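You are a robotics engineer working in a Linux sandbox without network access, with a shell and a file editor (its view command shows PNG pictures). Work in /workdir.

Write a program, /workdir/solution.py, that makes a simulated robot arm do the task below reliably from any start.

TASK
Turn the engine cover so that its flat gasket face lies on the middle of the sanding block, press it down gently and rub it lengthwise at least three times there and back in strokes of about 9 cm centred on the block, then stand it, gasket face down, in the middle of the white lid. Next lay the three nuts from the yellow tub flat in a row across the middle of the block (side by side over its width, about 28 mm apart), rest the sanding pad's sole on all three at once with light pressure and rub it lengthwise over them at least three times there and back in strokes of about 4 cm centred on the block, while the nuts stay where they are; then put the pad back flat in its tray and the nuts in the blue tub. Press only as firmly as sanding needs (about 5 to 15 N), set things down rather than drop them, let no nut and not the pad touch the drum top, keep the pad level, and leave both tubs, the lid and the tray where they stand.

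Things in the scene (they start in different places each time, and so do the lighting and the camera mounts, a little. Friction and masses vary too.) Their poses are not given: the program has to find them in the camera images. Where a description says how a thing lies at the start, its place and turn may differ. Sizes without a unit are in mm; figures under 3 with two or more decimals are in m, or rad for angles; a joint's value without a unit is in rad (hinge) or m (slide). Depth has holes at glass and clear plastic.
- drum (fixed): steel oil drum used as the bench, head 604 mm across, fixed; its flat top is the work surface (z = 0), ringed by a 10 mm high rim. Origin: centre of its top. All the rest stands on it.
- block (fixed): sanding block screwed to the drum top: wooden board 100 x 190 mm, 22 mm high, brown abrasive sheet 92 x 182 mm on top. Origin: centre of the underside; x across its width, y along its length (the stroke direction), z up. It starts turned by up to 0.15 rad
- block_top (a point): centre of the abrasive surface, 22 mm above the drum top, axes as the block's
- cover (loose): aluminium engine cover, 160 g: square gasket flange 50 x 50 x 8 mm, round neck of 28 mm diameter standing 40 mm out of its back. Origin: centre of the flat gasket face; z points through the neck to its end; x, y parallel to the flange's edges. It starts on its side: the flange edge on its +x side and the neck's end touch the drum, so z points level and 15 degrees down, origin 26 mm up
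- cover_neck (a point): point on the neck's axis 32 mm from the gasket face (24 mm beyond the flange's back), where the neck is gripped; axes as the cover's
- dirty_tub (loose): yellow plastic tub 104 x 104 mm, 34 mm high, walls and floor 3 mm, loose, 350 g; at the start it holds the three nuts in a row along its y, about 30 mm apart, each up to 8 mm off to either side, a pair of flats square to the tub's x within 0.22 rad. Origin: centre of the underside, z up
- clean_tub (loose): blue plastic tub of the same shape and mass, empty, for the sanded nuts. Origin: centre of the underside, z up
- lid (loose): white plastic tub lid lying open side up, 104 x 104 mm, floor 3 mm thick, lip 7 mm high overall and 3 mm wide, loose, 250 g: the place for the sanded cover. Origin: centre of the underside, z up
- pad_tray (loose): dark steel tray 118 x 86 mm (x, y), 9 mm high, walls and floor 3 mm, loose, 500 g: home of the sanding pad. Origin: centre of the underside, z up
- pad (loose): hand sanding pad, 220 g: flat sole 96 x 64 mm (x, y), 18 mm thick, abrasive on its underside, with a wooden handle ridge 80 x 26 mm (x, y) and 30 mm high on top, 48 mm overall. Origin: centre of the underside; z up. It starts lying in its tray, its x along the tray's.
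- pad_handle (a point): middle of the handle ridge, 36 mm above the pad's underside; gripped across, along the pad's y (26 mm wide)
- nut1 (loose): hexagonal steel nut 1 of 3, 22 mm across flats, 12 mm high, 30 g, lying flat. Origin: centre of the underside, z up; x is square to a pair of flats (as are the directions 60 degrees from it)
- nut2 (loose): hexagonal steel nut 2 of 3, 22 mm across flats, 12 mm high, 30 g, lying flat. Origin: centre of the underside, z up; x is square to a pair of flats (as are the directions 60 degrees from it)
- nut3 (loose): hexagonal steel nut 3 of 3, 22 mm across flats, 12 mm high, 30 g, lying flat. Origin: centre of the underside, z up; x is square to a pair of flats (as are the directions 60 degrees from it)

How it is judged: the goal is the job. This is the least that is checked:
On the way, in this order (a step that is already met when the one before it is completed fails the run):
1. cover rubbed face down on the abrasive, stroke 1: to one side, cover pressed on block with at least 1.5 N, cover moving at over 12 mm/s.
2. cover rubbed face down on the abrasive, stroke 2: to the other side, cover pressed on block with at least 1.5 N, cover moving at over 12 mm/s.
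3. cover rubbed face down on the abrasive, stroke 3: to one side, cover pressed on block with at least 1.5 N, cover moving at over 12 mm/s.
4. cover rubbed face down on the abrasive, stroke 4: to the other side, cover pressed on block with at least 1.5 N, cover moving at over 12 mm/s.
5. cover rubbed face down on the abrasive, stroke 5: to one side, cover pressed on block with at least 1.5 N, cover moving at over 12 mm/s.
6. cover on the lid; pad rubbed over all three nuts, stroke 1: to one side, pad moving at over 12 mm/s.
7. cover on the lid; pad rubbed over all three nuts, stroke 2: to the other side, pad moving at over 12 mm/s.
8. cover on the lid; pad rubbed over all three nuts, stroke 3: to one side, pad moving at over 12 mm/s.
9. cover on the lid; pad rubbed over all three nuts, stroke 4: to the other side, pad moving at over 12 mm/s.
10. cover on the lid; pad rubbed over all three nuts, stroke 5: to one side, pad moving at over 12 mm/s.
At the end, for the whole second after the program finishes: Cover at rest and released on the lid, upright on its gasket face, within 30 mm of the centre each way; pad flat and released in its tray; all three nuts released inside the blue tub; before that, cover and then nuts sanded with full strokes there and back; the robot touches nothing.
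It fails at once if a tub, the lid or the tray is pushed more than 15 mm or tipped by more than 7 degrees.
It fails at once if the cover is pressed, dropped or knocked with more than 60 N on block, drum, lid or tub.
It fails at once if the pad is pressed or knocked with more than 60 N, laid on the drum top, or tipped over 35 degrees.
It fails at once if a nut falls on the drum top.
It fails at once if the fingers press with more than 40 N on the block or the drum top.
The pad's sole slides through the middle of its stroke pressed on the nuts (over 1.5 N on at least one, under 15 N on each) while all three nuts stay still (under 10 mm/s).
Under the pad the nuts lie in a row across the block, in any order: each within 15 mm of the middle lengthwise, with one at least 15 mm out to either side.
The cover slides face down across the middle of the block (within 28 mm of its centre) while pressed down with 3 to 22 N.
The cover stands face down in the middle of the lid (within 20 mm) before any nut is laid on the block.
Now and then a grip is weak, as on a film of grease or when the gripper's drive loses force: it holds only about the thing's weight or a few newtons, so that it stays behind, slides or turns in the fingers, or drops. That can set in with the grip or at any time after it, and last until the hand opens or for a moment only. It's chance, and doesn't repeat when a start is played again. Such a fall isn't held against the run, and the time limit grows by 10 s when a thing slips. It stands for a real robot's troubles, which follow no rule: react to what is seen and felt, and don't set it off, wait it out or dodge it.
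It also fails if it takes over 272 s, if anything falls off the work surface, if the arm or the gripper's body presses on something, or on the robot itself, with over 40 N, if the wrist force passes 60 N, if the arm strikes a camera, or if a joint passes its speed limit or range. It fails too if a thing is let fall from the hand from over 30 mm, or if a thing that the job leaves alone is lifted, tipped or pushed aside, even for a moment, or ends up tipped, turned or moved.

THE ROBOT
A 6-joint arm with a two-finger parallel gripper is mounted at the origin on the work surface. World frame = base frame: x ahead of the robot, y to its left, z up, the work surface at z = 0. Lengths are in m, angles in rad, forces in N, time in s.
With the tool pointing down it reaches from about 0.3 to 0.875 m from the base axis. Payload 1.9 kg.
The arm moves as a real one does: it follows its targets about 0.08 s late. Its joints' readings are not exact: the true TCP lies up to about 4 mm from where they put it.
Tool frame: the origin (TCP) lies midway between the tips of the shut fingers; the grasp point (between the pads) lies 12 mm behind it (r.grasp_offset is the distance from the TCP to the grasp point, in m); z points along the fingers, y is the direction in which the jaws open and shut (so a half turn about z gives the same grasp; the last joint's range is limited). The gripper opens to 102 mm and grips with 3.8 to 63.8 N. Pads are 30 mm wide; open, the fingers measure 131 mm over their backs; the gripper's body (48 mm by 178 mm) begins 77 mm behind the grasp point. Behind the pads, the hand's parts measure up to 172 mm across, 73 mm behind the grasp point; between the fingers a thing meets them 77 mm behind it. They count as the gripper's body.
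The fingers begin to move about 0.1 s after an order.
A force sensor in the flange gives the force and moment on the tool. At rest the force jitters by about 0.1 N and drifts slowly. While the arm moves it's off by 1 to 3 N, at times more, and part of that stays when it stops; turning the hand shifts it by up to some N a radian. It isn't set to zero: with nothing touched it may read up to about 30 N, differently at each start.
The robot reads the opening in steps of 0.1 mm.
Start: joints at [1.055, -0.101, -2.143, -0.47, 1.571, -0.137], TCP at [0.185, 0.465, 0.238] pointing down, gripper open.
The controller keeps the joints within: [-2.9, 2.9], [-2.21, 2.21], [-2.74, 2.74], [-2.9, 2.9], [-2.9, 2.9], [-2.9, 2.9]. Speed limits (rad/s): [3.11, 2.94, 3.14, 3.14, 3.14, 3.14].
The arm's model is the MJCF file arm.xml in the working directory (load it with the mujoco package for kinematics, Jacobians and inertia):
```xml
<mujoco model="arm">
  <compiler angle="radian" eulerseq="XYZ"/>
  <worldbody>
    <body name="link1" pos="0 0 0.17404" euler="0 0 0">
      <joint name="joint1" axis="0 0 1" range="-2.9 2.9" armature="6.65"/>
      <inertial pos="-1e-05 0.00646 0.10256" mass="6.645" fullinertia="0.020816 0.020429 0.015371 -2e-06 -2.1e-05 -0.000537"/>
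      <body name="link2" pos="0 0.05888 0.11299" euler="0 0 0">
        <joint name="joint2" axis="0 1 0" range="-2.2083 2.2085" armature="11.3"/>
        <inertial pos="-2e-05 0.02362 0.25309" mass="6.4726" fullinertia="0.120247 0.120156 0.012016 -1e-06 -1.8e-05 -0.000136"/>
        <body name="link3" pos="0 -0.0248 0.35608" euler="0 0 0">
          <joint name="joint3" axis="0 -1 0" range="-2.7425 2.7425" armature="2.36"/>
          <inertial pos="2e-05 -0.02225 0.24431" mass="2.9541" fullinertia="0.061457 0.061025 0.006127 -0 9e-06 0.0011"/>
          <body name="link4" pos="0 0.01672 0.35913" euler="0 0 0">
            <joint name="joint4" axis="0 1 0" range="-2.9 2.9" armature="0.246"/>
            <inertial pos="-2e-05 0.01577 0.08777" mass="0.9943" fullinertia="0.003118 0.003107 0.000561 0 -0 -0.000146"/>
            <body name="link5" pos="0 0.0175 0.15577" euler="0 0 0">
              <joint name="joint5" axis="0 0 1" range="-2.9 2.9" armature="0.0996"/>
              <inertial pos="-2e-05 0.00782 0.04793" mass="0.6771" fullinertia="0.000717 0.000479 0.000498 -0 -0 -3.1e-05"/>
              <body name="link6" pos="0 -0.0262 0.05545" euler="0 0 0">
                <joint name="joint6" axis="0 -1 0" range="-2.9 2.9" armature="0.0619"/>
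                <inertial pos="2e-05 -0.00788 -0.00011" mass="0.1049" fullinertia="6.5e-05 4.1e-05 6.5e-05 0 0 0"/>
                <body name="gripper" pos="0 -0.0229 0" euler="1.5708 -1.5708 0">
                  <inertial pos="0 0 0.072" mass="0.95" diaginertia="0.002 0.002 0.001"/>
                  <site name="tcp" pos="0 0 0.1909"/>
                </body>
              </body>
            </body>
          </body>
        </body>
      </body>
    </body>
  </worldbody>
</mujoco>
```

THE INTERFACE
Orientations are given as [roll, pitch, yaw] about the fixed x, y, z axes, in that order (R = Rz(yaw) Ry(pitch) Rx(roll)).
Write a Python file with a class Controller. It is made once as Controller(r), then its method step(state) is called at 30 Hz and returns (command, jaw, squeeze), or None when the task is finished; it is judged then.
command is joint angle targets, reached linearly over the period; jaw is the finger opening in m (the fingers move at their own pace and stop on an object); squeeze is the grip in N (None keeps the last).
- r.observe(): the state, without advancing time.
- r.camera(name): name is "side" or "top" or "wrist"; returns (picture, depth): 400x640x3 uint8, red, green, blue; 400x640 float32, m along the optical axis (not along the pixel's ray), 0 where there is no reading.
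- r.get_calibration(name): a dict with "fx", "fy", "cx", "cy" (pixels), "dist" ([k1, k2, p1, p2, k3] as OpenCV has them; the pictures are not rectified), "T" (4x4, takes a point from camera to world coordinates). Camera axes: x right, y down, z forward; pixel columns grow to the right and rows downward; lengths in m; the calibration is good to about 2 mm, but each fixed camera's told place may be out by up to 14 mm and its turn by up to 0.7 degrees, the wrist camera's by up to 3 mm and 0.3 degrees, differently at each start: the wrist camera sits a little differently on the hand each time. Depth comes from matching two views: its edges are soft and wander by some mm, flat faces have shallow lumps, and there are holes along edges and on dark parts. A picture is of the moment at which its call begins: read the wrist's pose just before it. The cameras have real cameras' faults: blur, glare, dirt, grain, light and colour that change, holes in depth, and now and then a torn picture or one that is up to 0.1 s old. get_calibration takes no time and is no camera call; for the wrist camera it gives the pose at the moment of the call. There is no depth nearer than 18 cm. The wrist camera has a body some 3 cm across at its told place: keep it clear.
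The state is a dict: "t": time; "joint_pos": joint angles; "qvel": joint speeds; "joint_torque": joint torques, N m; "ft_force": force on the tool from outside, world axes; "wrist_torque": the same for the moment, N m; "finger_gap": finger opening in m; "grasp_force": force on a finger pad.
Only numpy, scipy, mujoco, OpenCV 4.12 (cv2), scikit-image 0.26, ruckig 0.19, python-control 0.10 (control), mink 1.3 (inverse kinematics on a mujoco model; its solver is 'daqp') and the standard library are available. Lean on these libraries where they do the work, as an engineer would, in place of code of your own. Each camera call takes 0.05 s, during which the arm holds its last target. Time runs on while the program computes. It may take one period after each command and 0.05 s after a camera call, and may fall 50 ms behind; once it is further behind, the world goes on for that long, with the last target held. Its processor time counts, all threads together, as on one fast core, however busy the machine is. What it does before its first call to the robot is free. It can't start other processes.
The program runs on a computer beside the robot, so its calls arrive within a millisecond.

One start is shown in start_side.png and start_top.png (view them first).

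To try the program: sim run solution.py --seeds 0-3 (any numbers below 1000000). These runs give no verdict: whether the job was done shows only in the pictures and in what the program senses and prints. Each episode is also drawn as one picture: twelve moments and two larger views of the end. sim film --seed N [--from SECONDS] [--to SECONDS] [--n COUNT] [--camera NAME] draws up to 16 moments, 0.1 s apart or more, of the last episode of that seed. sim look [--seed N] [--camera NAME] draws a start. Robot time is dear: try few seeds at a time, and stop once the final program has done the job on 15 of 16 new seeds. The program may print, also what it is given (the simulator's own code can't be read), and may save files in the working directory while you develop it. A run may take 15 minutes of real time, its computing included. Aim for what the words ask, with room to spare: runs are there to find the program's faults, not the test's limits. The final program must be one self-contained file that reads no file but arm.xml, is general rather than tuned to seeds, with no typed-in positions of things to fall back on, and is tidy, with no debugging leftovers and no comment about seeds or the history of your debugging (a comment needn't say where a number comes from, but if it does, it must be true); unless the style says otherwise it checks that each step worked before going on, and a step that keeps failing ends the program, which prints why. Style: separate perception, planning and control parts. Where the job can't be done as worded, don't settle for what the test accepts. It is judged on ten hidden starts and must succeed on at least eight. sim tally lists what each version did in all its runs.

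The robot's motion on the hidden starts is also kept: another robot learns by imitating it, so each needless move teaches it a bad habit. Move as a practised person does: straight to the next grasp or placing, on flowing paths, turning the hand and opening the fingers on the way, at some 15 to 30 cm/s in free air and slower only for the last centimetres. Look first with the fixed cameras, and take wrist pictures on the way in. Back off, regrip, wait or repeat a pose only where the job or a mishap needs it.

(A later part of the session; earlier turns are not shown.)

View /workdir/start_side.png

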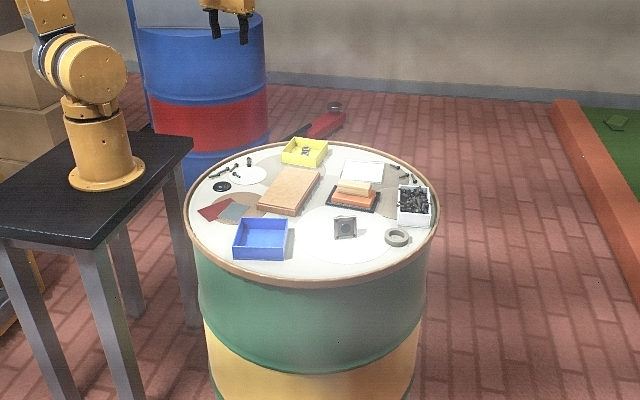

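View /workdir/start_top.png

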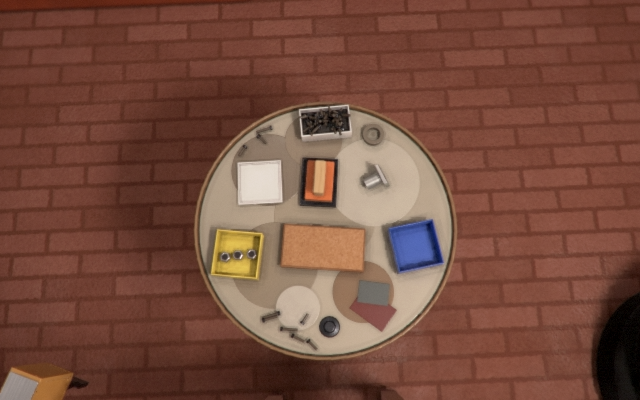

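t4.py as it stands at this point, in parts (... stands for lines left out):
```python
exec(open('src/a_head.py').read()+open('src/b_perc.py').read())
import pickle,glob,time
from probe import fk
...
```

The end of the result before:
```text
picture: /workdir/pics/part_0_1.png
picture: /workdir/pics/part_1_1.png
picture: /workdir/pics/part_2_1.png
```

View /workdir/pics/part_0_1.png

View /workdir/pics/part_1_1.png

View /workdir/pics/part_2_1.png

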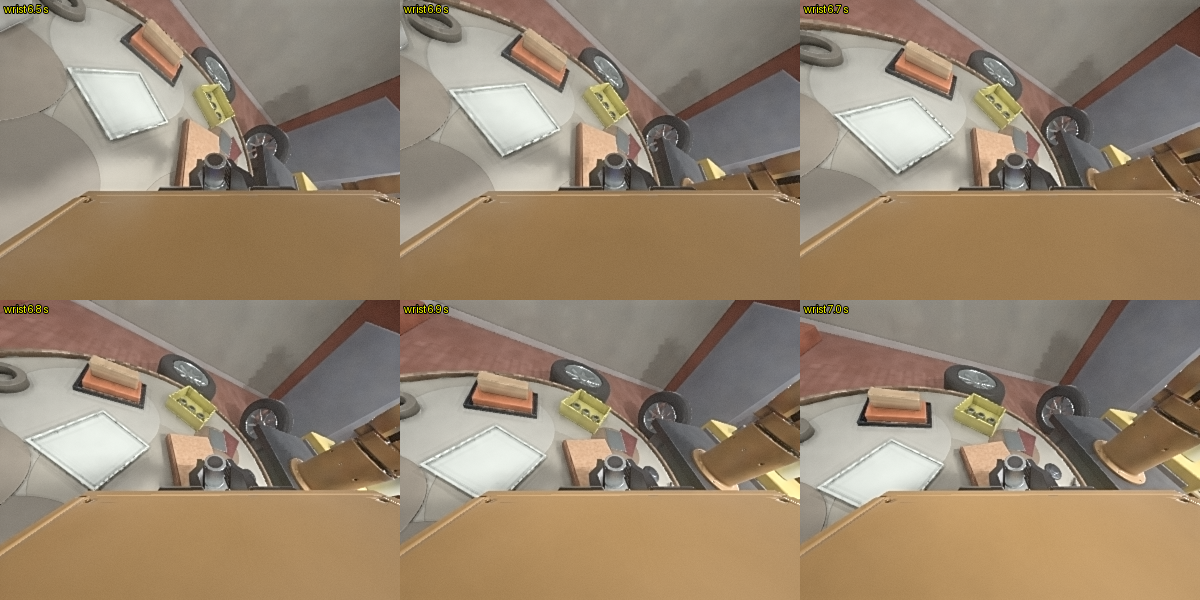

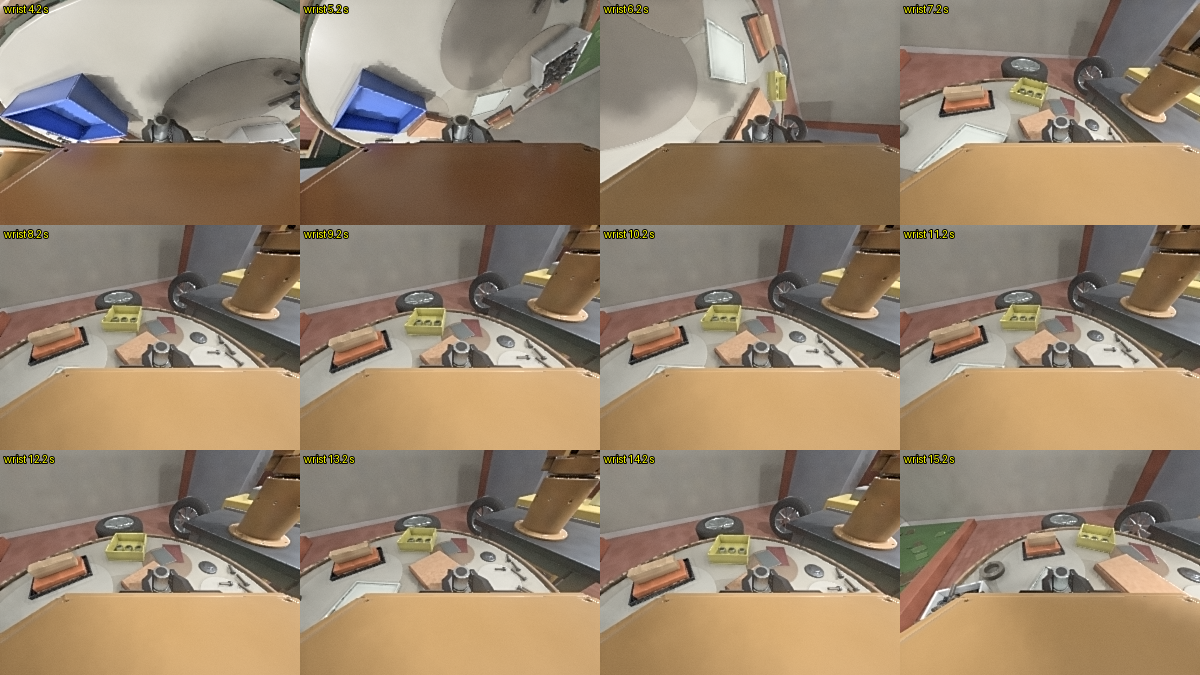

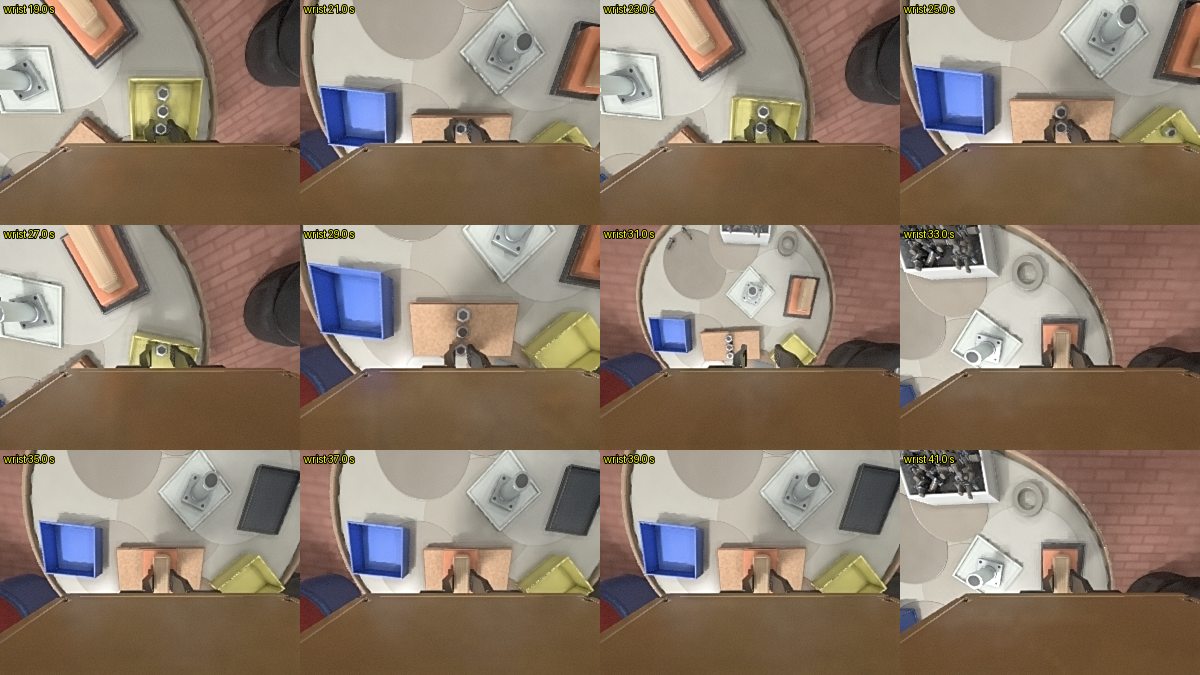

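```bash
cd /workdir; cat > src/d_ctrl.py <<'E'
# ======================================================================================
# Control
# ======================================================================================

SPEED, ACCELERATION = 0.32, 0.8
TURN_SPEED, TURN_ACCELERATION = 2.0, 6.0
LAG = 0.11                        # from giving a target to the arm's being there


def smooth(share):
    """Minimum-jerk progress: it does not set the arm swinging."""
    u = np.clip(share, 0, 1)
    return u ** 3 * (10 - 15 * u + 6 * u * u)


def swing(share):
    """Progress from one end of a stroke to the other."""
    return (1 - np.cos(np.pi * np.clip(share, 0, 1))) / 2


def smooth_inverse(progress):
    shares = np.linspace(0, 1, 101)
    return np.interp(progress, smooth(shares), shares)


def duration(step):
    """Time that a smooth move by `step` takes."""
    way, angle = np.linalg.norm(step[:3]), np.linalg.norm(step[3:])
    return max(1.875 * way / SPEED, np.sqrt(5.77 * way / ACCELERATION),
               1.875 * angle / TURN_SPEED, np.sqrt(5.77 * angle / TURN_ACCELERATION), 0.1)


class Motion:
    """The hand's target pose as a sum of smooth moves, which flow into each other where they overlap."""

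    def __init__(self, pose):
        self.base, self.moves, self.clock = pose, [], 0.0

    def add(self, step, start=0.0, time=None, profile=smooth):
        """Add a move, by default from now and at full pace; returns when it ends."""
        step = np.r_[step, np.zeros(6 - len(step))]
        start, time = max(start, self.clock), time or duration(step)
        self.moves.append((step, start, time, profile))
        return start + time

    def nudge(self, step):
        self.base = self.base + np.r_[step, np.zeros(6 - len(step))]

    def halt(self, pose):
        self.base, self.moves = pose, []

    def advance(self, time):
        self.clock += time
        self.base = sum((step for step, start, span, _ in self.moves if start + span <= self.clock), self.base)
        self.moves = [move for move in self.moves if move[1] + move[2] > self.clock]

    def pose(self, ahead=0.0):
        return sum((step * profile((self.clock + ahead - start) / span) for step, start, span, profile in self.moves), self.base)

    @property
    def goal(self):
        return self.pose(np.inf)

    @property
    def end(self):
        return max([start + span for _, start, span, _ in self.moves], default=self.clock)


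class Hand:
    """Moves the hand and watches its senses. The generators yield once per control period."""
    JOINT_SPEED = 2.3
    BUMP = 11.0                   # change of force that stops a move in free air
    CREEP = 0.006                 # speed at which things are set down
    PRESS_GAIN = 1.2e-5           # m per period and N of force error
    LEVEL_GAIN = 0.002            # rad per period and N m of moment

    def __init__(self, arm, state):
        self.arm, self.planner = arm, None
        self.joints = np.array(state["joint_pos"])
        self.motion = Motion(make_pose(*arm.forward(self.joints)))
        self.jaw, self.squeeze = state["finger_gap"], None
        self.held = None          # the thing between the fingers, in the hand's frame
        self.taken_at = None      # the pose in which it was gripped
        self.resting = False      # whether it stands on something
        self.faltered = False     # whether the grip's force has sagged since
        self.drum_height = 0.0    # where the joints' readings put the drum top
        self.targets = deque([self.motion.pose()] * 5, maxlen=5)
        self.wrenches = deque(maxlen=10)
        self.sense(state)
        self.usual_force = self.wrenches[-1][:3].copy()

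    def sense(self, state):
        self.state = state
        self.wrenches.append(np.r_[state["ft_force"], state["wrist_torque"]])
        if self.held and state["grasp_force"] < 0.6 * self.squeeze:
            self.faltered = True

    def command(self):
        """The next joint targets; the motion slows down if a joint would come near its speed limit."""
        for pace in (1.0, 0.8, 0.6, 0.4, 0.2):
            pose = self.motion.pose(pace * DT)
            joints = self.arm.inverse(displaced(pose, self.drum_height * UP), self.joints)
            if joints is None or np.any(np.abs(joints) > self.arm.limits - 0.01):
                raise Failure("the arm cannot follow its path")
            if np.abs(joints - self.joints).max() < self.JOINT_SPEED * DT:
                break
        self.motion.advance(pace * DT)
        self.targets.append(pose)
        self.joints = joints
        return joints, self.jaw, self.squeeze

    @property
    def gap(self):
        return self.state["finger_gap"]

    @property
    def actual(self):
        return displaced(make_pose(*self.arm.forward(self.state["joint_pos"])), -self.drum_height * UP)

    @property
    def empty(self):
        return self.gap < 0.017

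    def tick(self, touching=False):
        """Let one period pass; it is a mishap if the held thing is gone or, unless `touching`, if the hand bumps."""
        yield
        if self.held and self.empty:
            self.brake()
            raise Mishap("it slipped out of the fingers")
        if not touching:
            change = self.wrenches[-1][:3] - self.usual_force
            if np.linalg.norm(change) > self.BUMP:
                self.motion.halt(self.targets[0])
                self.motion.nudge(0.002 * unit(change))
                raise Mishap("the hand bumped into something")
            self.usual_force += 0.08 * change

    def until(self, time, touching=False):
        while self.motion.clock < time:
            yield from self.tick(touching)

    def finish(self, early=0.0):
        yield from self.until(self.motion.end - early)

    def brake(self):
        """Come to a stop shortly, without going any lower."""
        pose = self.motion.pose()
        velocity = (pose - self.targets[-2]) / DT
        velocity[2] = max(velocity[2], 0.0)
        self.motion.halt(pose)
        self.motion.add(velocity * 0.1, time=0.2, profile=lambda u: 1 - (1 - np.clip(u, 0, 1)) ** 2)

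    # ---- in free air

    def travel(self, goal, over=0.0):
        """Set off for `goal` in one arc over all that is in the way, arriving above it at least `over` high.

        Returns when the sideways part will end.
        """
        start, now = self.motion.goal, self.motion.clock
        sideways = (goal - start) * [1, 1, 0, 1, 1, 1]
        span = duration(sideways)
        times = np.linspace(0, span, 25)
        points = [finger_points(max(self.jaw, self.gap))[::2], BODY_POINTS[::2]]
        points += [self.held.outline_points()] if self.held else []
        needed, done, left = self.planner.route(start, goal, np.vstack(points), smooth(times / span))
        needed[(done < 0.001) | (left < 0.001)] = 0
        needed[-1] = over
        apex = max(goal[2], needed.max() + 0.005)
        rise, fall = apex - start[2], apex - goal[2]
        rise_time, fall_time = duration(rise * UP), duration(fall * UP)
        if rise > 0:
            set_off = max(0.0, np.max((rise_time * smooth_inverse((needed - start[2]) / rise) - times)))
        else:
            set_off, rise_time = 0.0, max(rise_time, span)
        passed = set_off + times - fall_time * smooth_inverse((apex - needed) / max(fall, 1e-6))
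        sink = max(np.max(passed[needed > goal[2]], initial=0.0), set_off + span - fall_time, rise_time - 0.3)
        self.motion.add(rise * UP, now, rise_time)
        self.motion.add(-fall * UP, now + sink, fall_time)
        return self.motion.add(sideways, now + set_off, span)

    # ---- near things

    def feel_contact(self):
        """The change of wrench since a moment ago if it tells of touching something below, else None."""
        before = np.median(list(self.wrenches)[-8:-2], axis=0)
        change = self.wrenches[-1] - before
        touched = change[2] > 4.0 or (change[2] > 1.5 and np.linalg.norm(change[3:]) > 0.2)
        return before if touched else None

    def move_in(self, goal, last):
        """From `last` short of it, bring the open fingers slowly to `goal`."""
        yield from self.finish(0.3)
        end = self.motion.add(last, time=0.4 + np.linalg.norm(last) / 0.06)
        while self.motion.clock < end:
            yield from self.tick(touching=True)
            if self.motion.clock > end - 0.45 and self.feel_contact() is not None:
                short = self.actual[2] - goal[2]
                self.motion.halt(displaced(self.targets[0], 0.002 * UP))
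                if short > 0.004:
                    raise Mishap("a finger came down on something")
                return

    def grip(self, thing, widths, squeeze):
        """Shut the fingers on a thing whose width lies between `widths`; a grip that feels weak is taken anew."""
        opening = self.jaw
        for _ in range(3):
            self.jaw, self.squeeze = 0.0, squeeze
            gaps = deque(maxlen=4)
            for count in range(30):
                yield from self.tick(touching=True)
                gaps.append(self.gap)
                if count > 6 and np.ptp(gaps) < 0.00035:
                    break
            if not widths[0] - 0.003 < self.gap < widths[1] + 0.003:
                self.jaw = opening
                yield from self.until(self.motion.clock + 0.25, touching=True)
                raise Mishap(f"the fingers shut to {1000 * gaps[-1]:.0f} mm")
            if self.state["grasp_force"] > 0.7 * squeeze:
                self.taken_at = self.motion.goal
                held = in_hand(thing, self.taken_at)
                self.held, self.resting, self.faltered = held.shifted([0, -held.centre[1], 0]), True, False
                return
            yield from self.release(opening)
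        raise Mishap("the grip stays weak")

    def release(self, opening):
        """Open the fingers; returns the thing where it is left."""
        thing = self.held and in_world(self.held, self.motion.goal)
        self.held, self.jaw = None, opening
        clear = min(opening - 0.002, self.gap + 0.008)
        for _ in range(30):
            yield from self.tick(touching=True)
            if self.gap > clear:
                break
        return thing

    def touch_down(self, pose, doubt):
        """Carry the held thing to where `pose` puts it, give or take `doubt` in height, and lower it until it touches.

        Returns how much higher than `pose` that was, and the wrench just before.
        """
        slow = 0.013
        if self.faltered:
            doubt += 0.006
        self.resting = False
        self.travel(displaced(pose, (slow + doubt) * UP))
        yield from self.finish(0.3)
        end = self.motion.add(-(slow - 0.001) * UP, time=0.85)
        yield from self.until(self.motion.clock + 0.25)
        while self.motion.pose()[2] > pose[2] - 0.015:
            if self.motion.clock > end - 0.3:
                self.motion.nudge(-self.CREEP * DT * UP)
            yield from self.tick(touching=True)
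            before = self.feel_contact()
            if before is not None:
                self.motion.halt(np.r_[pose[:2], self.targets[1][2], pose[3:]])
                self.resting, self.usual_force = True, before[:3].copy()
                return self.actual[2] - pose[2], before
        raise Mishap("it did not touch down")

    def press(self, zero, force):
        """Hold the downward force for one period; `zero` is the wrench without contact."""
        error = self.wrenches[-1][2] - zero[2] - force
        self.motion.nudge(np.clip(error, -12, 12) * self.PRESS_GAIN * UP)
        yield from self.tick(touching=True)

    def rub(self, zero, force, stroke, time, levelling=False):
        """Press with `force` and make three strokes there and back along `stroke`, centred on the present place.

        With `levelling` the hand gives way to the moment about the stroke's line, so that the load spreads evenly.
        Returns whether the grip held.
        """
        axis, height = unit(stroke), self.actual[2]
        for _ in range(30):
            yield from self.press(zero, force)
            if self.wrenches[-1][2] - zero[2] > 0.7 * force:
                break
        for share in (0.5, -1, 1, -1, 1, -1, 1, -0.5):
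            span = time * np.sqrt(abs(share))
            end = self.motion.add(share * stroke, time=span, profile=swing)
            while self.motion.clock < end - DT / 2:
                if self.faltered or self.actual[2] < height - 0.004:
                    self.brake()
                    return False
                if levelling and end - self.motion.clock < span - 0.28:
                    moment = np.clip((self.wrenches[-1] - zero)[3:] @ axis, -0.3, 0.3)
                    self.motion.nudge(np.r_[0, 0, 0, self.LEVEL_GAIN * moment * axis[:2]])
                yield from self.press(zero, force)
        return True


E
cat > src/e_job.py <<'E'
# ======================================================================================
# The job
# ======================================================================================

class Job:
    """The steps of the job. Each works from what the scene says, so it can be taken up again after a mishap."""
    TRIES = 6
    SANDING_FORCE = 9.0
    COVER_SQUEEZE, PAD_SQUEEZE, NUT_SQUEEZE = 35.0, 22.0, 14.0
    NUT_PITCH = 0.028
    LOOK_HEIGHT = 0.115           # of the grasp point over a thing that is looked at

    def __init__(self, robot, arm, survey, hand):
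        self.robot, self.arm, self.survey, self.hand = robot, arm, survey, hand
        self.wrist = WristCamera(robot.get_calibration("wrist"))
        self.scene = self.planner = None
        self.at_work = None       # the place where a thing was last seen or handled
        self.cover_sanded = self.nuts_sanded = False

    def run(self):
        self.look_from_above()
        if not self.scene.lid_is_plain:
            yield from self.attempt("finding the lid", self.find_lid)
        yield from self.attempt("sanding the cover", self.do_cover)
        yield from self.attempt("sanding the nuts", self.do_nuts)
        yield from self.attempt("putting the nuts away", self.stow_nuts)
        yield from self.hand.finish()

    def attempt(self, what, step):
        for count in range(self.TRIES):
            try:
                if count:
                    yield from self.recover()
                return (yield from step())
            except Mishap as mishap:
                print(f"{self.hand.state['t']:.1f} s, {what}: {mishap}")
        raise Failure(f"{what} failed {self.TRIES} times")

    # ---- looking

    def look_from_above(self):
        calibration = self.robot.get_calibration("top")
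        lens, pose = Lens(calibration), np.array(calibration["T"])
        for count in reversed(range(3)):
            views = [lens.view(depth, pose, picture) for picture, depth in (self.robot.camera("top") for _ in range(2))]
            try:
                self.scene = self.survey(View(np.vstack([view.points for view in views]), pose[:3, 3],
                                              np.vstack([view.colours for view in views])))
                break
            except Mishap as mishap:
                if not count:
                    raise Failure(mishap) from None
        self.planner = self.hand.planner = Planner(self.arm, self.scene)
        self.at_work = self.scene.things["cover"].centre

    def look(self):
        state = self.robot.observe()
        pose = np.array(self.robot.get_calibration("wrist")["T"])
        _, depth = self.robot.camera("wrist")
        if not self.hand.held and abs(state["finger_gap"] - self.hand.jaw) < 0.0005:
            pos, rot = self.arm.forward(state["joint_pos"])
            self.wrist.calibrate(depth, pose, pos + FINGERTIP * rot[:, 2], rot, state["finger_gap"])
        view = self.scene.level(self.wrist.view(depth, pose))
        if not self.scene.registered:
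            self.scene.register(view)
        return view

    def look_on_way_in(self, pose, height):
        """Travel to `pose` and take a wrist picture of a thing `height` high as the hand comes straight down."""
        arrival = self.hand.travel(pose, over=height + self.LOOK_HEIGHT)
        yield from self.hand.until(arrival + LAG - DT / 2)
        return self.look()

    def look_on_way_out(self, step):
        end = self.hand.motion.add(step)
        yield from self.hand.until(end - 0.2)
        return self.look()

    def look_over(self, place):
        """Stop above `place` with the fingers out of the way, and take a wrist picture."""
        hand = self.hand
        hand.travel(self.planner.look_pose(place, hand.motion.goal[5]))
        while hand.motion.clock < hand.motion.end + LAG + 0.1:
            if hand.actual[2] > 0.08:
                hand.jaw = 0.1
            yield from hand.tick()
        return self.look()

    def refine_fixtures(self, view):
        for name in self.scene.FIXTURES:
            if self.scene.in_sight(self.scene.things[name], view) > 0.55:
                yield from self.hand.tick()
                self.scene.refine(name, view)

    def find_lid(self):
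        """Under glare the top camera hardly shows the lid: make sure of it from close by."""
        for place in [self.scene.things["lid"].pos, *self.planner.search_places(self.scene.things["lid"].pos)]:
            view = yield from self.look_over(place)
            if self.survey.find_lid(self.scene, view):
                return
        raise Failure("the lid is not to be found")

    # ---- after a mishap

    def recover(self):
        """Put down what is still in the hand, and find out where everything lies."""
        hand, scene = self.hand, self.scene
        if hand.held and not hand.empty:
            if not hand.resting:
                yield from hand.touch_down(hand.taken_at, 0.008)
            yield from hand.until(hand.motion.end, touching=True)
            self.at_work = (yield from hand.release(hand.gap + 0.012)).centre
        elif hand.held:
            self.at_work = hand.targets[0][:3]
            hand.held = None
        yield from hand.until(hand.motion.end, touching=True)
        hand.usual_force = hand.wrenches[-1][:3].copy()
        if hand.motion.goal[2] < 0.07:
            hand.motion.add(-0.035 * pose_rot(hand.motion.goal)[:, 2])
            yield from hand.until(hand.motion.end - 0.2, touching=True)
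            hand.usual_force = hand.wrenches[-1][:3].copy()
        for place in [self.at_work, *self.planner.search_places(self.at_work)]:
            view = yield from self.look_over(place)
            scene.take_stock(view)
            if not scene.missing():
                return
        raise Mishap(f"the {scene.missing()} is not to be found")

    # ---- cover

    def do_cover(self):
        scene = self.scene
        while not (self.cover_sanded and scene.stands_in("cover", "lid", 0.01)):
            plan = self.planner.cover_plan(scene.things["cover"], self.hand.motion.goal, self.cover_sanded)
            yield from self.take_cover(plan)
            block = scene.things["block"]
            if plan.on_lid is None:
                yield from self.put_cover(lying_cover(block.pos, plan.on_block, BLOCK_TOP), self.planner.NECK_OPENING)
                continue
            if not self.cover_sanded:
                yield from self.sand_cover(standing(COVER, block.pos, plan.on_block, BLOCK_TOP))
                self.cover_sanded = True
            yield from self.put_cover(standing(COVER, scene.things["lid"].pos, plan.on_lid, FLOOR), 0.07)
            view = yield from self.look_on_way_out(-0.085 * pose_rot(self.hand.motion.goal)[:, 2] + 0.02 * UP)
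            if not (scene.refine("cover", view) and scene.refine("lid", view) and scene.stands_in("cover", "lid", 0.01)):
                raise Mishap("the cover does not stand in the middle of the lid")

    def take_cover(self, plan):
        hand, scene, planner = self.hand, self.scene, self.planner
        cover = scene.things["cover"]
        self.at_work = cover.centre
        grip = planner.neck_grip(cover, plan.lean, plan.yaw)
        along, forward = pose_rot(grip)[:, 2], pose_rot(grip)[:, 0]
        hand.jaw = planner.NECK_OPENING
        view = None
        if not scene.is_fresh(cover):
            aside = -0.035 * forward if plan.lean < 0.3 else 0      # or the fingers would hide it
            view = yield from self.look_on_way_in(displaced(grip, -0.03 * along + 0.04 * UP + aside), grip[2])
            if not scene.refine("cover", view):
                raise Mishap("the cover is not where it was seen")
            scene.registered = True
            cover = scene.things["cover"]
            grip = planner.neck_grip(cover, plan.lean, plan.yaw)
        last = 0.025 * pose_rot(grip)[:, 2]
        if view:
            hand.motion.add(displaced(grip, -last) - hand.motion.goal, time=max(0.65, hand.motion.end - hand.motion.clock + 0.2))
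            yield from self.refine_fixtures(view)
        else:
            hand.travel(displaced(grip, -last))
        yield from hand.move_in(grip, last)
        yield from hand.grip(cover, (NECK_WIDTH, NECK_WIDTH), self.COVER_SQUEEZE)
        scene.remove(cover)
        self.neck_as_taken = self.robot.camera("wrist")[0]

    def cover_has_shifted(self):
        """Whether the neck's end has moved in the wrist picture since the cover was taken."""
        hand = self.hand
        end = in_world(hand.held, displaced(hand.actual, hand.drum_height * UP)).to_world([0, 0, COVER.size[2]])
        pixel = self.wrist.pixel(end, np.array(self.robot.get_calibration("wrist")["T"]))
        shift = picture_shift(self.neck_as_taken, self.robot.camera("wrist")[0], pixel)
        print("neck", pixel, shift)
        return shift > 3

    def sand_cover(self, target):
        hand = self.hand
        early, zero = yield from hand.touch_down(pose_to_put(hand.held, target), 0.003)
        print("cover early", early)
        if hand.faltered or abs(early) > 0.007 or self.cover_has_shifted():
            raise Mishap("the cover has shifted in the fingers")
        block, lid = self.scene.things["block"], self.scene.things["lid"]
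        stroke = 0.09 * block.rot[:, 1] * np.sign(block.rot[:, 1] @ (block.pos - lid.pos))
        if not (yield from hand.rub(zero, self.SANDING_FORCE, stroke, 0.9)) or self.cover_has_shifted():
            raise Mishap("the cover slipped while it was rubbed")

    def put_cover(self, target, opening):
        early, _ = yield from self.hand.touch_down(pose_to_put(self.hand.held, target), 0.003)
        print("put early", early)
        yield from self.hand.release(opening)
        self.scene.things["cover"], self.at_work = target, target.centre

    # ---- nuts

    def do_nuts(self):
        if not self.nuts_sanded:
            yield from self.lay_nuts()
        while not (self.nuts_sanded and self.scene.stands_in("pad", "tray", 0.011)):
            yield from self.use_pad()

    def look_at_row(self, holder, row):
        """Come in over the near end of the row of nuts in or on `holder`, and see where they lie."""
        hand, scene = self.hand, self.scene
        self.at_work = holder.pos
        yaw = self.planner.nearest_yaw(holder.pos, row, np.pi, hand.motion.goal[5])
        hand.jaw = self.planner.NUT_OPENING
        height = scene.support(holder.pos[None])[0] + NUT_HEIGHT
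        view = yield from self.look_on_way_in(upright_pose(holder.pos - 0.03 * heading(yaw) + 0.065 * UP, yaw), height)
        self.count_nuts(view, holder)
        scene.nuts.sort(key=lambda nut: nut.pos @ heading(yaw))
        yield from self.refine_fixtures(view)

    def count_nuts(self, view, holder):
        self.scene.nuts = self.scene.find_nuts(view, holder.pos, 0.07)
        print([np.round(holder.to_local(n.pos) * 1e3, 1) for n in self.scene.nuts], "lift", view.lift)
        if len(self.scene.nuts) < 3:
            raise Mishap(f"only {len(self.scene.nuts)} of the nuts are seen where they should be")

    def take_nut(self, nuts):
        """Take the first of the nuts that the fingers can get at."""
        hand, planner = self.hand, self.planner
        for nut in nuts:
            grip, room = planner.nut_grip(nut, hand.motion.goal[5])
            if room > 0.0012:
                break
        else:
            yield from self.pull_out(nuts[0])
            raise Mishap("a nut lay too close to something to be gripped")
        self.at_work = nut.centre
        hand.jaw = planner.NUT_OPENING
        last = (grip[2] - FINGERTIP - nut.top - 0.005) * UP
        hand.travel(displaced(grip, -last))
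        yield from hand.move_in(grip, last)
        yield from hand.grip(nut, (NUT_WIDTH, NUT.size[1]), self.NUT_SQUEEZE)
        self.scene.remove(nut)
        print("room", room)
        return nut

    def pull_out(self, nut):
        """Draw a nut into the open with the tips of the shut fingers."""
        hand = self.hand
        pose, way = self.planner.nut_pull(nut, hand.motion.goal[5])
        self.at_work, hand.jaw = nut.centre, 0.0
        _, zero = yield from hand.touch_down(pose, 0.004)
        end = hand.motion.add(way, start=hand.motion.clock + 0.3, time=1.0)
        while hand.motion.clock < end + LAG:
            yield from hand.press(zero, 3.0)

    def put_nut(self, places, row):
        hand = self.hand
        pose = self.planner.nut_put(hand.held, places, row, hand.motion.goal[5])
        early, _ = yield from hand.touch_down(pose, 0.0015)
        print("nut early", early)
        nut = yield from hand.release(self.planner.NUT_OPENING - 0.002)
        self.at_work = nut.centre
        if nut.tilt > 0.1 or abs(early) > 0.004:
            raise Mishap("the nut did not come down flat")
        self.scene.nuts.append(nut)

    def lay_nuts(self):
        scene = self.scene
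        if not scene.nuts:
            tub = scene.things["yellow tub"]
            yield from self.look_at_row(tub, tub.yaw + np.pi / 2)
        block = scene.things["block"]
        row = self.planner.nearest_yaw(block.pos, block.yaw, np.pi, self.hand.motion.goal[5])

        def unfinished():
            centre = scene.things["block"].pos + BLOCK_TOP * UP
            places = [centre + k * self.NUT_PITCH * heading(row) for k in (1, 0, -1)]
            fits = np.array([[nut.tilt < 0.1 and np.linalg.norm(nut.pos - place) < 0.006 for place in places] for nut in scene.nuts])
            return ([nut for nut, fit_ in zip(scene.nuts, fits) if not fit_.any()],
                    [place for place, fit_ in zip(places, fits.T) if not fit_.any()])

        nuts, places = unfinished()
        if not nuts:
            return
        while nuts:
            yield from self.take_nut(sorted(nuts, key=lambda nut: not block.covers(nut.centre)[0]))
            yield from self.put_nut([place + shift * heading(row) for shift in (0, 0.002, -0.002) for place in places], row)
            nuts, places = unfinished()
        yield from self.check_nuts("block")
        if unfinished()[0]:
            raise Mishap("the nuts do not lie in a row")

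    def check_nuts(self, name):
        """On the way up from the last nut, see where all three lie."""
        hand, holder = self.hand, self.scene.things[name]
        view = yield from self.look_on_way_out((self.scene.nuts[-1].top + self.LOOK_HEIGHT + 0.005 - hand.motion.goal[2]) * UP)
        self.at_work = holder.pos
        self.count_nuts(view, holder)
        self.scene.refine(name, view)

    def stow_nuts(self):
        hand, scene = self.hand, self.scene
        if not any(scene.is_fresh(nut) for nut in scene.nuts):
            yield from self.look_at_row(scene.things["block"], scene.things["block"].yaw)
        tub = scene.things["blue tub"]
        row = self.planner.nearest_yaw(tub.pos, tub.yaw, np.pi / 2, hand.motion.goal[5])

        def outside():
            return [nut for nut in scene.nuts if not (tub.covers(nut.centre, -0.008)[0] and nut.centre[2] < 0.025)]

        if not outside():
            return
        while outside():
            first = len(outside()) == 3
            yield from self.take_nut(outside())
            if first:
                hand.resting = False
                view = yield from self.look_on_way_in(upright_pose(tub.pos + 0.0275 * heading(row) + 0.065 * UP, row), FLOOR)
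                scene.refine("blue tub", view)
                tub = scene.things["blue tub"]
                row += wrap(tub.yaw - row, np.pi / 2)
            spots = [(x, y, FLOOR) for y in (0, 0.014, -0.014, 0.0275, -0.0275) for x in (0.0275, 0, -0.0275, 0.014, -0.014)]
            yield from self.put_nut(standing(TUB, tub.pos, row).to_world(spots), row)
        yield from self.check_nuts("blue tub")
        if outside():
            raise Mishap("a nut is not in the blue tub")

    # ---- pad

    def use_pad(self):
        hand, scene, planner = self.hand, self.scene, self.planner
        pad = scene.things["pad"]
        self.at_work = pad.centre
        grip = planner.handle_grip(pad, hand.motion.goal[5])
        hand.jaw = planner.HANDLE_OPENING
        if not scene.is_fresh(pad):
            view = yield from self.look_on_way_in(displaced(grip, 0.045 * UP), grip[2] - 0.01)
            if not scene.refine("pad", view):
                raise Mishap("the pad is not where it was seen")
            pad = scene.things["pad"]
            grip = planner.handle_grip(pad, grip[5])
            yield from self.refine_fixtures(view)
        last = 0.028 * pose_rot(grip)[:, 2]
        hand.travel(displaced(grip, -last))
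        yield from hand.move_in(grip, last)
        yield from hand.grip(pad, (HANDLE_WIDTH, HANDLE_WIDTH), self.PAD_SQUEEZE)
        scene.remove(pad)
        if not self.nuts_sanded:
            yield from self.sand_nuts()
            self.nuts_sanded = True
        tray = scene.things["tray"]
        early, _ = yield from hand.touch_down(planner.pad_put(hand.held, tray, FLOOR, hand.motion.goal[5]), 0.0015)
        print("tray early", early)
        pad = scene.things["pad"] = yield from hand.release(planner.HANDLE_OPENING)
        self.at_work = pad.centre
        view = yield from self.look_on_way_out((self.LOOK_HEIGHT - 0.01) * UP)
        if not (scene.refine("pad", view) and scene.stands_in("pad", "tray", 0.011)):
            raise Mishap("the pad does not lie flat in its tray")
        print("pad", tray.to_local(scene.things["pad"].pos))

    def sand_nuts(self):
        hand, block = self.hand, self.scene.things["block"]
        pose = self.planner.pad_put(hand.held, block, BLOCK_TOP + NUT_HEIGHT, hand.motion.goal[5])
        early, zero = yield from hand.touch_down(pose, 0.0015)
        print("pad early", early)
        if hand.faltered or abs(early) > 0.003:
            raise Mishap("the pad has shifted in the fingers")
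        if not (yield from hand.rub(zero, self.SANDING_FORCE, 0.04 * block.rot[:, 1], 0.75, levelling=True)):
            # Let go of it only where it is balanced on the nuts.
            end = hand.motion.add(np.r_[pose[:2] - hand.motion.goal[:2], 0.0])
            yield from hand.until(end + LAG, touching=True)
            raise Mishap("the pad slipped while it was rubbed")
        print("levelled", hand.motion.goal[3:5])


class Controller:
    def __init__(self, r):
        arm, survey = Arm(), Survey()
        self.hand = Hand(arm, r.observe())
        self.job = Job(r, arm, survey, self.hand)
        self.steps = self.job.run()

    def step(self, state):
        self.hand.sense(state)
        try:
            next(self.steps)
            return self.hand.command()
        except StopIteration:
            print("The job is done.")
        except (Failure, Mishap) as reason:
            print(f"Stopped: {reason}.")
        return None
E
python - <<'E'
s=open('src/c_plan.py').read()
a=s.index('    def _cheapest_put'); b=s.index('    # ---- nuts and pad')
s=s[:a]+'''    def _puts(self, held, targets, sweep=None):
        """The targets that the held cover can be brought to: (target, pose, cost of lacking room)."""
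        options = []
        for target in targets:
            pose = pose_to_put(held, target)
            joints, room = self.posture(pose, self.scene.things["cover"], sweep)
            if room > 0.007:
                options.append((target, pose, 100 * max(0, 0.02 - room) + 0.4 / np.sin(joints[4])))
        return options

    def _usable_grip(self, cover, lean, yaw):
        grip = self.neck_grip(cover, lean, yaw)
        fingers = finger_points(self.NECK_OPENING, lengths=(0, 0.02, 0.04, 0.06))
        usable = (self.posture(grip, cover)[1] > 0.008 and self.finger_room(grip, fingers, cover) > 0.002
                  and self.arm.reach(displaced(grip, 0.12 * UP - 0.03 * pose_rot(grip)[:, 2])) is not None)
        return grip if usable else None

    def cover_plan(self, cover, pose, sanded):
        """Take the cover with the hand leaning one way, so that it stands with the hand leaning the other way."""
        def turning(*poses):
            return np.linalg.norm(np.diff(np.array(poses)[:, 3:], axis=0), axis=1).sum()

        block, lid = self.scene.things["block"], self.scene.things["lid"]
        neck = azimuth(cover.rot[:, 2])
        yaws = neck + np.arange(24) * np.pi / 12
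        if cover.tilt < UPRIGHT:
            grips = [(0.0, pose[5] + k * np.pi / 6) for k in (0, 1, -1, 2, -2, 3)]
        else:
            grips = [(share * cover.tilt, neck) for share in (0.43, 0.48, 0.38, 0.33, 0.29)]
        for lean, yaw in grips:
            grip = self._usable_grip(cover, lean, yaw)
            if grip is None:
                continue
            held = in_hand(cover, grip)
            on_block = [(cover, grip, 0.0)] if sanded else self._puts(
                held, [standing(COVER, block.pos, a, BLOCK_TOP) for a in yaws], 0.045 * block.rot[:, 1])
            on_lid = self._puts(held, [standing(COVER, lid.pos, a, FLOOR) for a in yaws])
            ways = [(turning(grip, first[1], second[1]) + first[2] + second[2], first[0].yaw, second[0].yaw)
                    for first in on_block for second in on_lid]
            if ways:
                return CoverPlan(lean, yaw, *min(ways)[1:])

        # The arm cannot lean that way, or there is no room: lay the cover on the block, turned, and take it anew.
        for yaw in sorted((neck, neck + np.pi), key=lambda yaw: abs(wrap(yaw - azimuth(cover.pos)))):
            grip = self._usable_grip(cover, 0.0, yaw)
            if grip is not None:
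                targets = [lying_cover(block.pos, azimuth(block.pos) + side * 1.75, BLOCK_TOP) for side in (-1, 1)]
                ways = [(turning(grip, put), azimuth(target.rot[:, 2])) for target, put, _ in self._puts(in_hand(cover, grip), targets)]
                if ways:
                    return CoverPlan(0.0, yaw, min(ways)[1], None)
        raise Mishap("the cover lies where the hand cannot take it")

'''+s[b:]
s=s.replace("    relay: bool = False\n","").replace("if cover.tilt < 0.15:","if cover.tilt < UPRIGHT:")
s=s.replace("    on_block: float               # the cover's yaw on the block\n    on_lid: float                 # its yaw on the lid; None if it is only laid on the block to be taken anew","    on_block: float               # the cover's yaw on the block\n    on_lid: float                 # its yaw on the lid; None if it is only laid on the block, to be taken anew")
a=s.index('    def nut_grip')
s=s[:a]+'''    def nut_grip(self, nut, near):
        """Grip with most room for the fingers and little turning from the yaw `near`: (pose, room).

        A flat nut is taken across two flats if there is room; any other with its axis square to the jaws.
        """
        fingers = finger_points(self.NUT_OPENING, NUT_WIDTH)
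        height = max(nut.centre[2] - 0.007, self.scene.support(nut.centre[None])[0] + self.NUT_TIP_HEIGHT) + FINGERTIP

        def best(yaws, slides):
            options = []
            for yaw, awkwardness in yaws:
                yaw = self.nearest_yaw(nut.pos, yaw, np.pi, near)
                for slide in slides:
                    pose = upright_pose(np.r_[nut.centre[:2], height] + slide * heading(yaw), yaw)
                    room = min(self.finger_room(pose, fingers, nut), 0.005)
                    options.append((room - 0.25 * abs(slide) - 0.0015 * abs(yaw - near) - awkwardness, pose, room))
            roomy = [option for option in options if option[2] > 0.0015]
            return max(roomy or options, key=lambda option: option[0])[1:]

        far_slides = np.linspace(-0.01, 0.01, 9)
        if nut.tilt > UPRIGHT:
            return best([(azimuth(nut.rot[:, 2]), 0)], far_slides)
        square = nut.yaw + np.pi / 2 + np.arange(3) * np.pi / 3
        pose, room = best([(yaw, 0) for yaw in square], (0, -0.0015, 0.0015, -0.003, 0.003, -0.005, 0.005))
        if room > 0.0015:
            return pose, room
        return best([(yaw + off, 0.008 * abs(off)) for yaw in square for off in (0, -0.17, 0.17, -0.35, 0.35)], far_slides)

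    def nut_put(self, held, places, row, near):
        """Pose that lays the held nut at the first of `places` with room, if possible with the jaws square to `row`.

        For a nut that is not level in the fingers the hand leans, so that it comes to lie flat.
        """
        fingers = finger_points(self.NUT_OPENING - 0.002)
        axis = held.rot[:, 2] * -np.sign(held.rot[2, 2])
        lean = np.clip(np.arctan2(axis[0], -axis[2]), -0.85, 0.85)
        along = self.nearest_yaw(places[0], row, np.pi, near)
        yaws = (along, self.nearest_yaw(places[0], row + np.pi / 2, np.pi, near))
        options = []
        for yaw in yaws:
            for place in places:
                leaning = lean if self.scene.things["block"].covers(place)[0] else 0.0
                pose = make_pose(place, rot_z(yaw) @ POINTING_DOWN @ turn([0, leaning, 0]))
                nut = in_world(held, pose)
                lowest = min(2 * nut.centre[2] - nut.top, place[2] + np.min(fingers @ pose_rot(pose)[2]))
                pose = displaced(pose, place - np.r_[nut.centre[:2], lowest])
                apart = [np.linalg.norm((place - other.centre)[:2]) - 0.0235 for other in self.scene.nuts]
                room = min([self.finger_room(pose, fingers, None), *apart])
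                if self.arm.reach(pose) is not None:
                    if room > 0.002:
                        return pose
                    options.append((room, pose))
        room, pose = max(options, key=lambda option: option[0], default=(-1, None))
        if room < 0:
            raise Mishap("there is no room to put the nut down")
        return pose

    def nut_pull(self, nut, near):
        """Pose with the shut fingertips on a nut, and the way to draw it from there into the open."""
        others = [thing for thing in self.scene.all(nut) if thing.top > nut.centre[2]]
        ends = nut.centre + 0.02 * np.array([heading(k * np.pi / 8) for k in range(16)])
        way = ends[np.argmax(np.min([thing.sideways_distance(ends) for thing in others], axis=0))] - nut.centre
        nearest = min(others, key=lambda thing: thing.sideways_distance(nut.centre[None])[0])
        yaw = self.nearest_yaw(nut.pos, nearest.yaw, np.pi / 2, near)
        for share in (0.3, 0.5, 0.7, 0.9):
            pose = upright_pose(np.r_[nut.centre[:2], nut.top + FINGERTIP] + share * way, yaw)
            if self.finger_room(pose, finger_points(0.0), nut) > 0.003:
                return pose, way
        raise Mishap("a nut lies where the fingers cannot reach it")

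    def handle_grip(self, pad, near):
        flip = np.cos(self.nearest_yaw(pad.pos, pad.yaw, np.pi, near) - pad.yaw) < 0
        if pad.tilt > 0.9:
            raise Mishap("the pad has fallen over")
        return make_pose(pad.to_world([0, 0, HANDLE_HEIGHT]), pad.rot @ rot_z(np.pi * flip) @ POINTING_DOWN)

    def pad_put(self, held, holder, height, near):
        yaw = self.nearest_yaw(holder.pos, holder.yaw, np.pi, near) + np.pi * (held.rot[0, 0] < 0)
        return pose_to_put(held, standing(PAD, holder.pos, yaw, height))

    # ---- searching

    def look_pose(self, place, near):
        """Pose from which the wrist camera has a clear view of `place` and all round it."""
        yaw = azimuth(place) + np.clip(near - azimuth(place), -1.2, 1.2)
        return upright_pose(np.r_[place[:2], 0.17] - 0.07 * heading(yaw), yaw)

    def search_places(self, start):
        """Places whose views take in the whole drum, in the order of a short round from `start`."""
        left = [self.scene.centre + 0.16 * heading(k * np.pi / 3) for k in range(6)]
        order = [start]
        while left:
            order.append(left.pop(int(np.argmin(np.linalg.norm(np.array(left)[:, :2] - order[-1][:2], axis=1)))))
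        return order[1:]


'''
open('src/c_plan.py','w').write(s)

s=open('src/a_head.py').read()
s=s.replace("FINGERTIP = ","UPRIGHT = 0.12                    # a thing tilted by less counts as standing level\nFINGERTIP = ")
open('src/a_head.py','w').write(s)

s=open('src/b_perc.py').read()
s=s.replace("        self.registered = True\n","")
s=s.replace("        self._spread = {}\n","        self.fresh = []           # the things as the last stock-taking saw them\n        self.nuts_found = False\n        self._spread = {}\n")
s=s.replace('''    def clutter_height(''','''    def is_fresh(self, thing):
        return any(thing is other for other in self.fresh)

    def stands_in(self, name, vessel, tolerance):
        thing, vessel = self.things[name], self.things[vessel]
        offset = vessel.to_local(thing.pos) - FLOOR * UP
        return thing.tilt < 0.03 and abs(offset[2]) < 0.002 and np.abs(offset).max() < tolerance

    def missing(self):
        """The name of a loose thing whose place is not known, if there is one."""
        lost = [name for name in ("cover", "pad") if name not in self.things]
        return lost[0] if lost else "third nut" if self.nuts_found and len(self.nuts) < 3 else None

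    def clutter_height(''')
s=s.replace('''        if misfit < 0.25:
            self.things[name] = found
''','''        if misfit < 0.25 and name not in self.FIXTURES:
            found = self.settle(fit_surface(found, view, self.NOISE, self.all(but=thing), free=True)[0], found)
        if misfit < 0.25:
            self.things[name] = found
''')
s=s.replace('''    def strays(''','''    @staticmethod
    def settle(loose, resting):
        """`resting`, a pose on a level surface, unless the freely fitted pose `loose` is plainly another."""
        same = abs(loose.tilt - resting.tilt) < (0.1 if loose.shape is COVER else 0.035) and abs(loose.top - resting.top) < 0.004
        return resting if same else loose

    def strays(''')
a=s.index('    def find_nuts'); b=s.index('class WristCamera')
s=s[:a]+'''    def find_nuts(self, view, centre, radius):
        """The nuts that lie flat near a place."""
        self.nuts_found = True
        guesses = self.spot_nuts(view, centre, radius)
        fits = [fit_outline(nut, view, 0.0007, [other for other in guesses if other is not nut], 0.004) for nut in guesses]
        return [nut for nut, misfit in fits if misfit < 0.08]

    def heaps(self, view):
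        """Connected groups of points that belong to no known thing, the largest first."""
        points = self.strays(view, self.centre, DRUM_RADIUS - 0.006)
        for nut in self.nuts:
            points = points[nut.distance(points) > 0.0035]
        cells = np.zeros_like(self.clutter, bool)
        index = tuple(self.grid.index(points))
        cells[index] = True
        labels = ndimage.label(ndimage.binary_dilation(cells))[0][index]
        counts = np.bincount(labels)
        return [points[labels == label] for label in np.argsort(-counts)[:5] if counts[label] > 120]

    def identify(self, shape, points, view):
        """The pose of a shape that explains a heap of points, or None."""
        centre, top = points.mean(axis=0), np.percentile(points[:, 2], 98)
        extent = np.max(cv2.minAreaRect(np.float32(points[:, :2]))[1])
        if not 0.6 * min(shape.size[:2]) < extent < 1.15 * np.linalg.norm(shape.size) + 0.05 * (shape is PAD):
            return None
        floor = self.support(centre[None])[0]
        if top - floor < 0.8 * min(shape.size):
            return None
        if shape is COVER:
            guesses = [standing(COVER, centre, yaw, top - 0.048) for yaw in (0, 0.5, 1)]
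            guesses += [lying_cover(centre, k * np.pi / 4, top - 0.05) for k in range(8)]
        elif shape is PAD:
            guesses = [standing(PAD, centre, k * np.pi / 6, top - 0.05) for k in range(6)]
        else:
            middle = np.r_[centre[:2], top - 0.011]
            rots = [rot_z(k * np.pi / 4) @ turn([0, tilt, 0]) for tilt, count in ((np.pi / 2, 4), (0.6, 8)) for k in range(count)]
            guesses = [Thing(NUT, middle - 0.006 * rot[:, 2], rot) for rot in rots]
        points = _thin(points, 300)
        fits = []
        for guess in guesses:
            for noise in (0.004, 0.0012):
                guess, residuals = _refine(guess, lambda t: t.distance(points) / noise, 6)
            fits.append((np.mean(np.minimum(np.abs(residuals), 3)), guess))
        error, thing = min(fits, key=lambda option: option[0])
        if error > 0.9 or thing.centre[2] < floor + 0.003:
            return None
        if shape is NUT:
            return thing if thing.rot[2, 2] > 0 else Thing(NUT, thing.to_world([0, 0, NUT_HEIGHT]), thing.rot @ turn([np.pi, 0, 0]))
        if thing.tilt > 1 and shape is COVER:
            return self.settle(thing, fit(lying_cover(thing.centre, azimuth(thing.rot[:, 2]), floor), view, self.NOISE, self.all())[0])
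        floor += NUT_HEIGHT * (shape is PAD and thing.pos[2] > floor + 0.008)
        return self.settle(thing, fit(standing(shape, thing.pos, thing.yaw, floor), view, self.NOISE, self.all())[0])

    def take_stock(self, view):
        """Find anew all the loose things that the view takes in."""
        for name in self.FIXTURES:
            if self.in_sight(self.things[name], view) > 0.7:
                self.refine(name, view)
        shapes = {"pad": PAD, "cover": COVER}
        for name in shapes:
            if name in self.things and self.in_sight(self.things[name], view) > 0.7 and not self.refine(name, view):
                del self.things[name]
        before = self.all()
        if self.nuts_found:
            hidden = [nut for nut in self.nuts if self.in_sight(nut, view) < 0.6]
            self.nuts = hidden
        for name, shape in shapes.items():
            if name not in self.things:
                found = next(filter(None, (self.identify(shape, heap, view) for heap in self.heaps(view))), None)
                if found:
                    self.things[name] = found
        if self.nuts_found:
            seen = self.find_nuts(view, self.centre, DRUM_RADIUS - 0.012)
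            self.nuts = seen + [nut for nut in hidden if all(np.linalg.norm(nut.pos - other.pos) > 0.018 for other in seen)]
            for heap in self.heaps(view):
                found = len(self.nuts) < 3 and self.identify(NUT, heap, view)
                if found:
                    self.nuts.append(found)
            self.nuts = self.nuts[:3]
        self.fresh = [thing for thing in self.all() if not any(thing is other for other in before)]


def picture_shift(before, after, pixel):
    """By how many pixels the edges around `pixel` have moved between two pictures."""
    def edges(picture, half_rows, half_columns):
        column, row = np.rint(pixel).astype(int)
        patch = picture[row - half_rows:row + half_rows + 1, column - half_columns:column + half_columns + 1]
        light = cv2.GaussianBlur(np.log(np.float32(patch).mean(axis=2) + 15), (0, 0), 1.2)
        return np.sqrt(np.hypot(cv2.Sobel(light, -1, 1, 0), cv2.Sobel(light, -1, 0, 1)))

    match = cv2.matchTemplate(edges(after, 44, 29), edges(before, 24, 26), cv2.TM_CCOEFF_NORMED)
    print("match", match.max())
    return abs(np.unravel_index(np.argmax(match), match.shape)[0] - 20) if match.max() > 0.25 else np.inf


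'''+s[b:]
s=s.replace('''    def view(self, depth, pose):
        pose = pose.copy()
        if self.offsets:
            pose[:3, 3] += pose[:3, :2] @ np.median(self.offsets, axis=0)
        return self.lens.view(depth, pose, max_step=0.008)
''','''    def corrected(self, pose):
        pose = pose.copy()
        if self.offsets:
            pose[:3, 3] += pose[:3, :2] @ np.median(self.offsets, axis=0)
        return pose

    def pixel(self, point, pose):
        pose = self.corrected(pose)
        return self.lens.project([(point - pose[:3, 3]) @ pose[:3, :3]])[0]

    def view(self, depth, pose):
        return self.lens.view(depth, self.corrected(pose), max_step=0.008)
''')
s=s.replace('''        return Scene(centre, grid, height, clutter, things, lid_is_plain)
''','''        return Scene(centre, grid, height, clutter, things, lid_is_plain)

    def find_lid(self, scene, view):
        """Look for the lid in a wrist view, where its height is plain; tells whether it was found."""
        cells = scene.grid.points()
        shape = scene.clutter.shape
        low = np.clip(scene.grid.average(view.points, view.points[:, 2]), 0, 0.005)
        taken = np.any([thing.covers(cells, 0.004) for thing in scene.all(scene.things["lid"])], axis=0).reshape(shape)
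        seen = np.zeros(shape, np.float32)
        seen[tuple(scene.grid.index(view.points))] = 1
        allowed = cv2.blur(seen * ~taken, (23, 23)) > 0.85
        low[taken | (scene.clutter > 0.008)] = 0
        lid, cost = self.lid.best(-self.lid.contrasts(low), scene.grid, allowed)
        if cost > -0.0018:
            return False
        scene.things["lid"] = lid
        return scene.refine("lid", view)
''')
open('src/b_perc.py','w').write(s)
E
cat > h_touch.py <<'E'
_run = Job.run
def run2(self):
    yield from _run(self)
    hand=self.hand; b=self.scene.things['block']; hand.jaw=0.0
    early,_=yield from hand.touch_down(upright_pose(b.pos+(BLOCK_TOP+FINGERTIP)*UP,0.0),0.005)
    print('fingertip contact', early)
    hand.motion.add(0.11*UP); yield from hand.until(hand.motion.end+.3,True); print('lift at rest',self.look().lift, np.array(self.wrist.offsets).T*1e3)
Job.run=run2
E
sh build.sh h_touch.py; sim run dev.py --seeds 1-3
```

```text
seed 1: stopped at 272.01 s: out of time (272.01 s, 0.24 s of it while the program computed)
  peaks (forces smoothed over 0.04 s; joint_speed as a share of its limit): {'wrist_N': 15.85, 'joint_speed': 0.59}
  printed:
    cover early -0.0022825935989456633
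    match 0.78067297
    neck [362.4335 230.9596] 0
    match 0.76703703
    neck [362.4395 230.9646] 0
    15.1 s, sanding the cover: the hand bumped into something
    15.1 s, sanding the cover: the hand bumped into something
seed 2: stopped at 282.01 s: out of time (282.01 s, 0.24 s of it while the program computed)
  peaks (forces smoothed over 0.04 s; joint_speed as a share of its limit): {'wrist_N': 2.59, 'joint_speed': 0.63}
  printed:
    7.3 s, sanding the cover: it slipped out of the fingers
seed 3: stopped at 272.01 s: out of time (272.01 s, 0.24 s of it while the program computed)
  peaks (forces smoothed over 0.04 s; joint_speed as a share of its limit): {'wrist_N': 17.35, 'joint_speed': 0.71}
  printed:
    cover early -0.0024835882224499284
    match 0.7635866
    neck [365.1793 226.62  ] 0
    match 0.74431634
    neck [365.1755 226.6159] 0
    put early -0.003285334806064695
    [array([-0.1,  0.4,  3. ]), array([-1.8, 29.2,  3. ]), array([  2.5, -30.5,   3. ])] lift -0.0019150455445960156
    room 0.003515187329384134
    nut early 0.0002912422599782305
    room 0.004628864765331333
    nut early 0.0007357521346335674
    room 0.005
    nut early 0.0007036081677948072
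    [array([ 0.3,  1.9, 22. ]), array([-27.1,   1.4,  22. ]), array([28.2,  2. , 22. ])] lift -0.0019021876221194194
    pad early 0.0006506366766989569
    levelled [ 0.     -0.0009]
    50.2 s, sanding the nuts: the hand bumped into something
    50.2 s, sanding the nuts: the hand bumped into something
seed 1 drawn, picture: /workdir/pics/film_28_1.png
seed 2 drawn, picture: /workdir/pics/film_28_2.png
seed 3 drawn, picture: /workdir/pics/film_28_3.png
3 run
```

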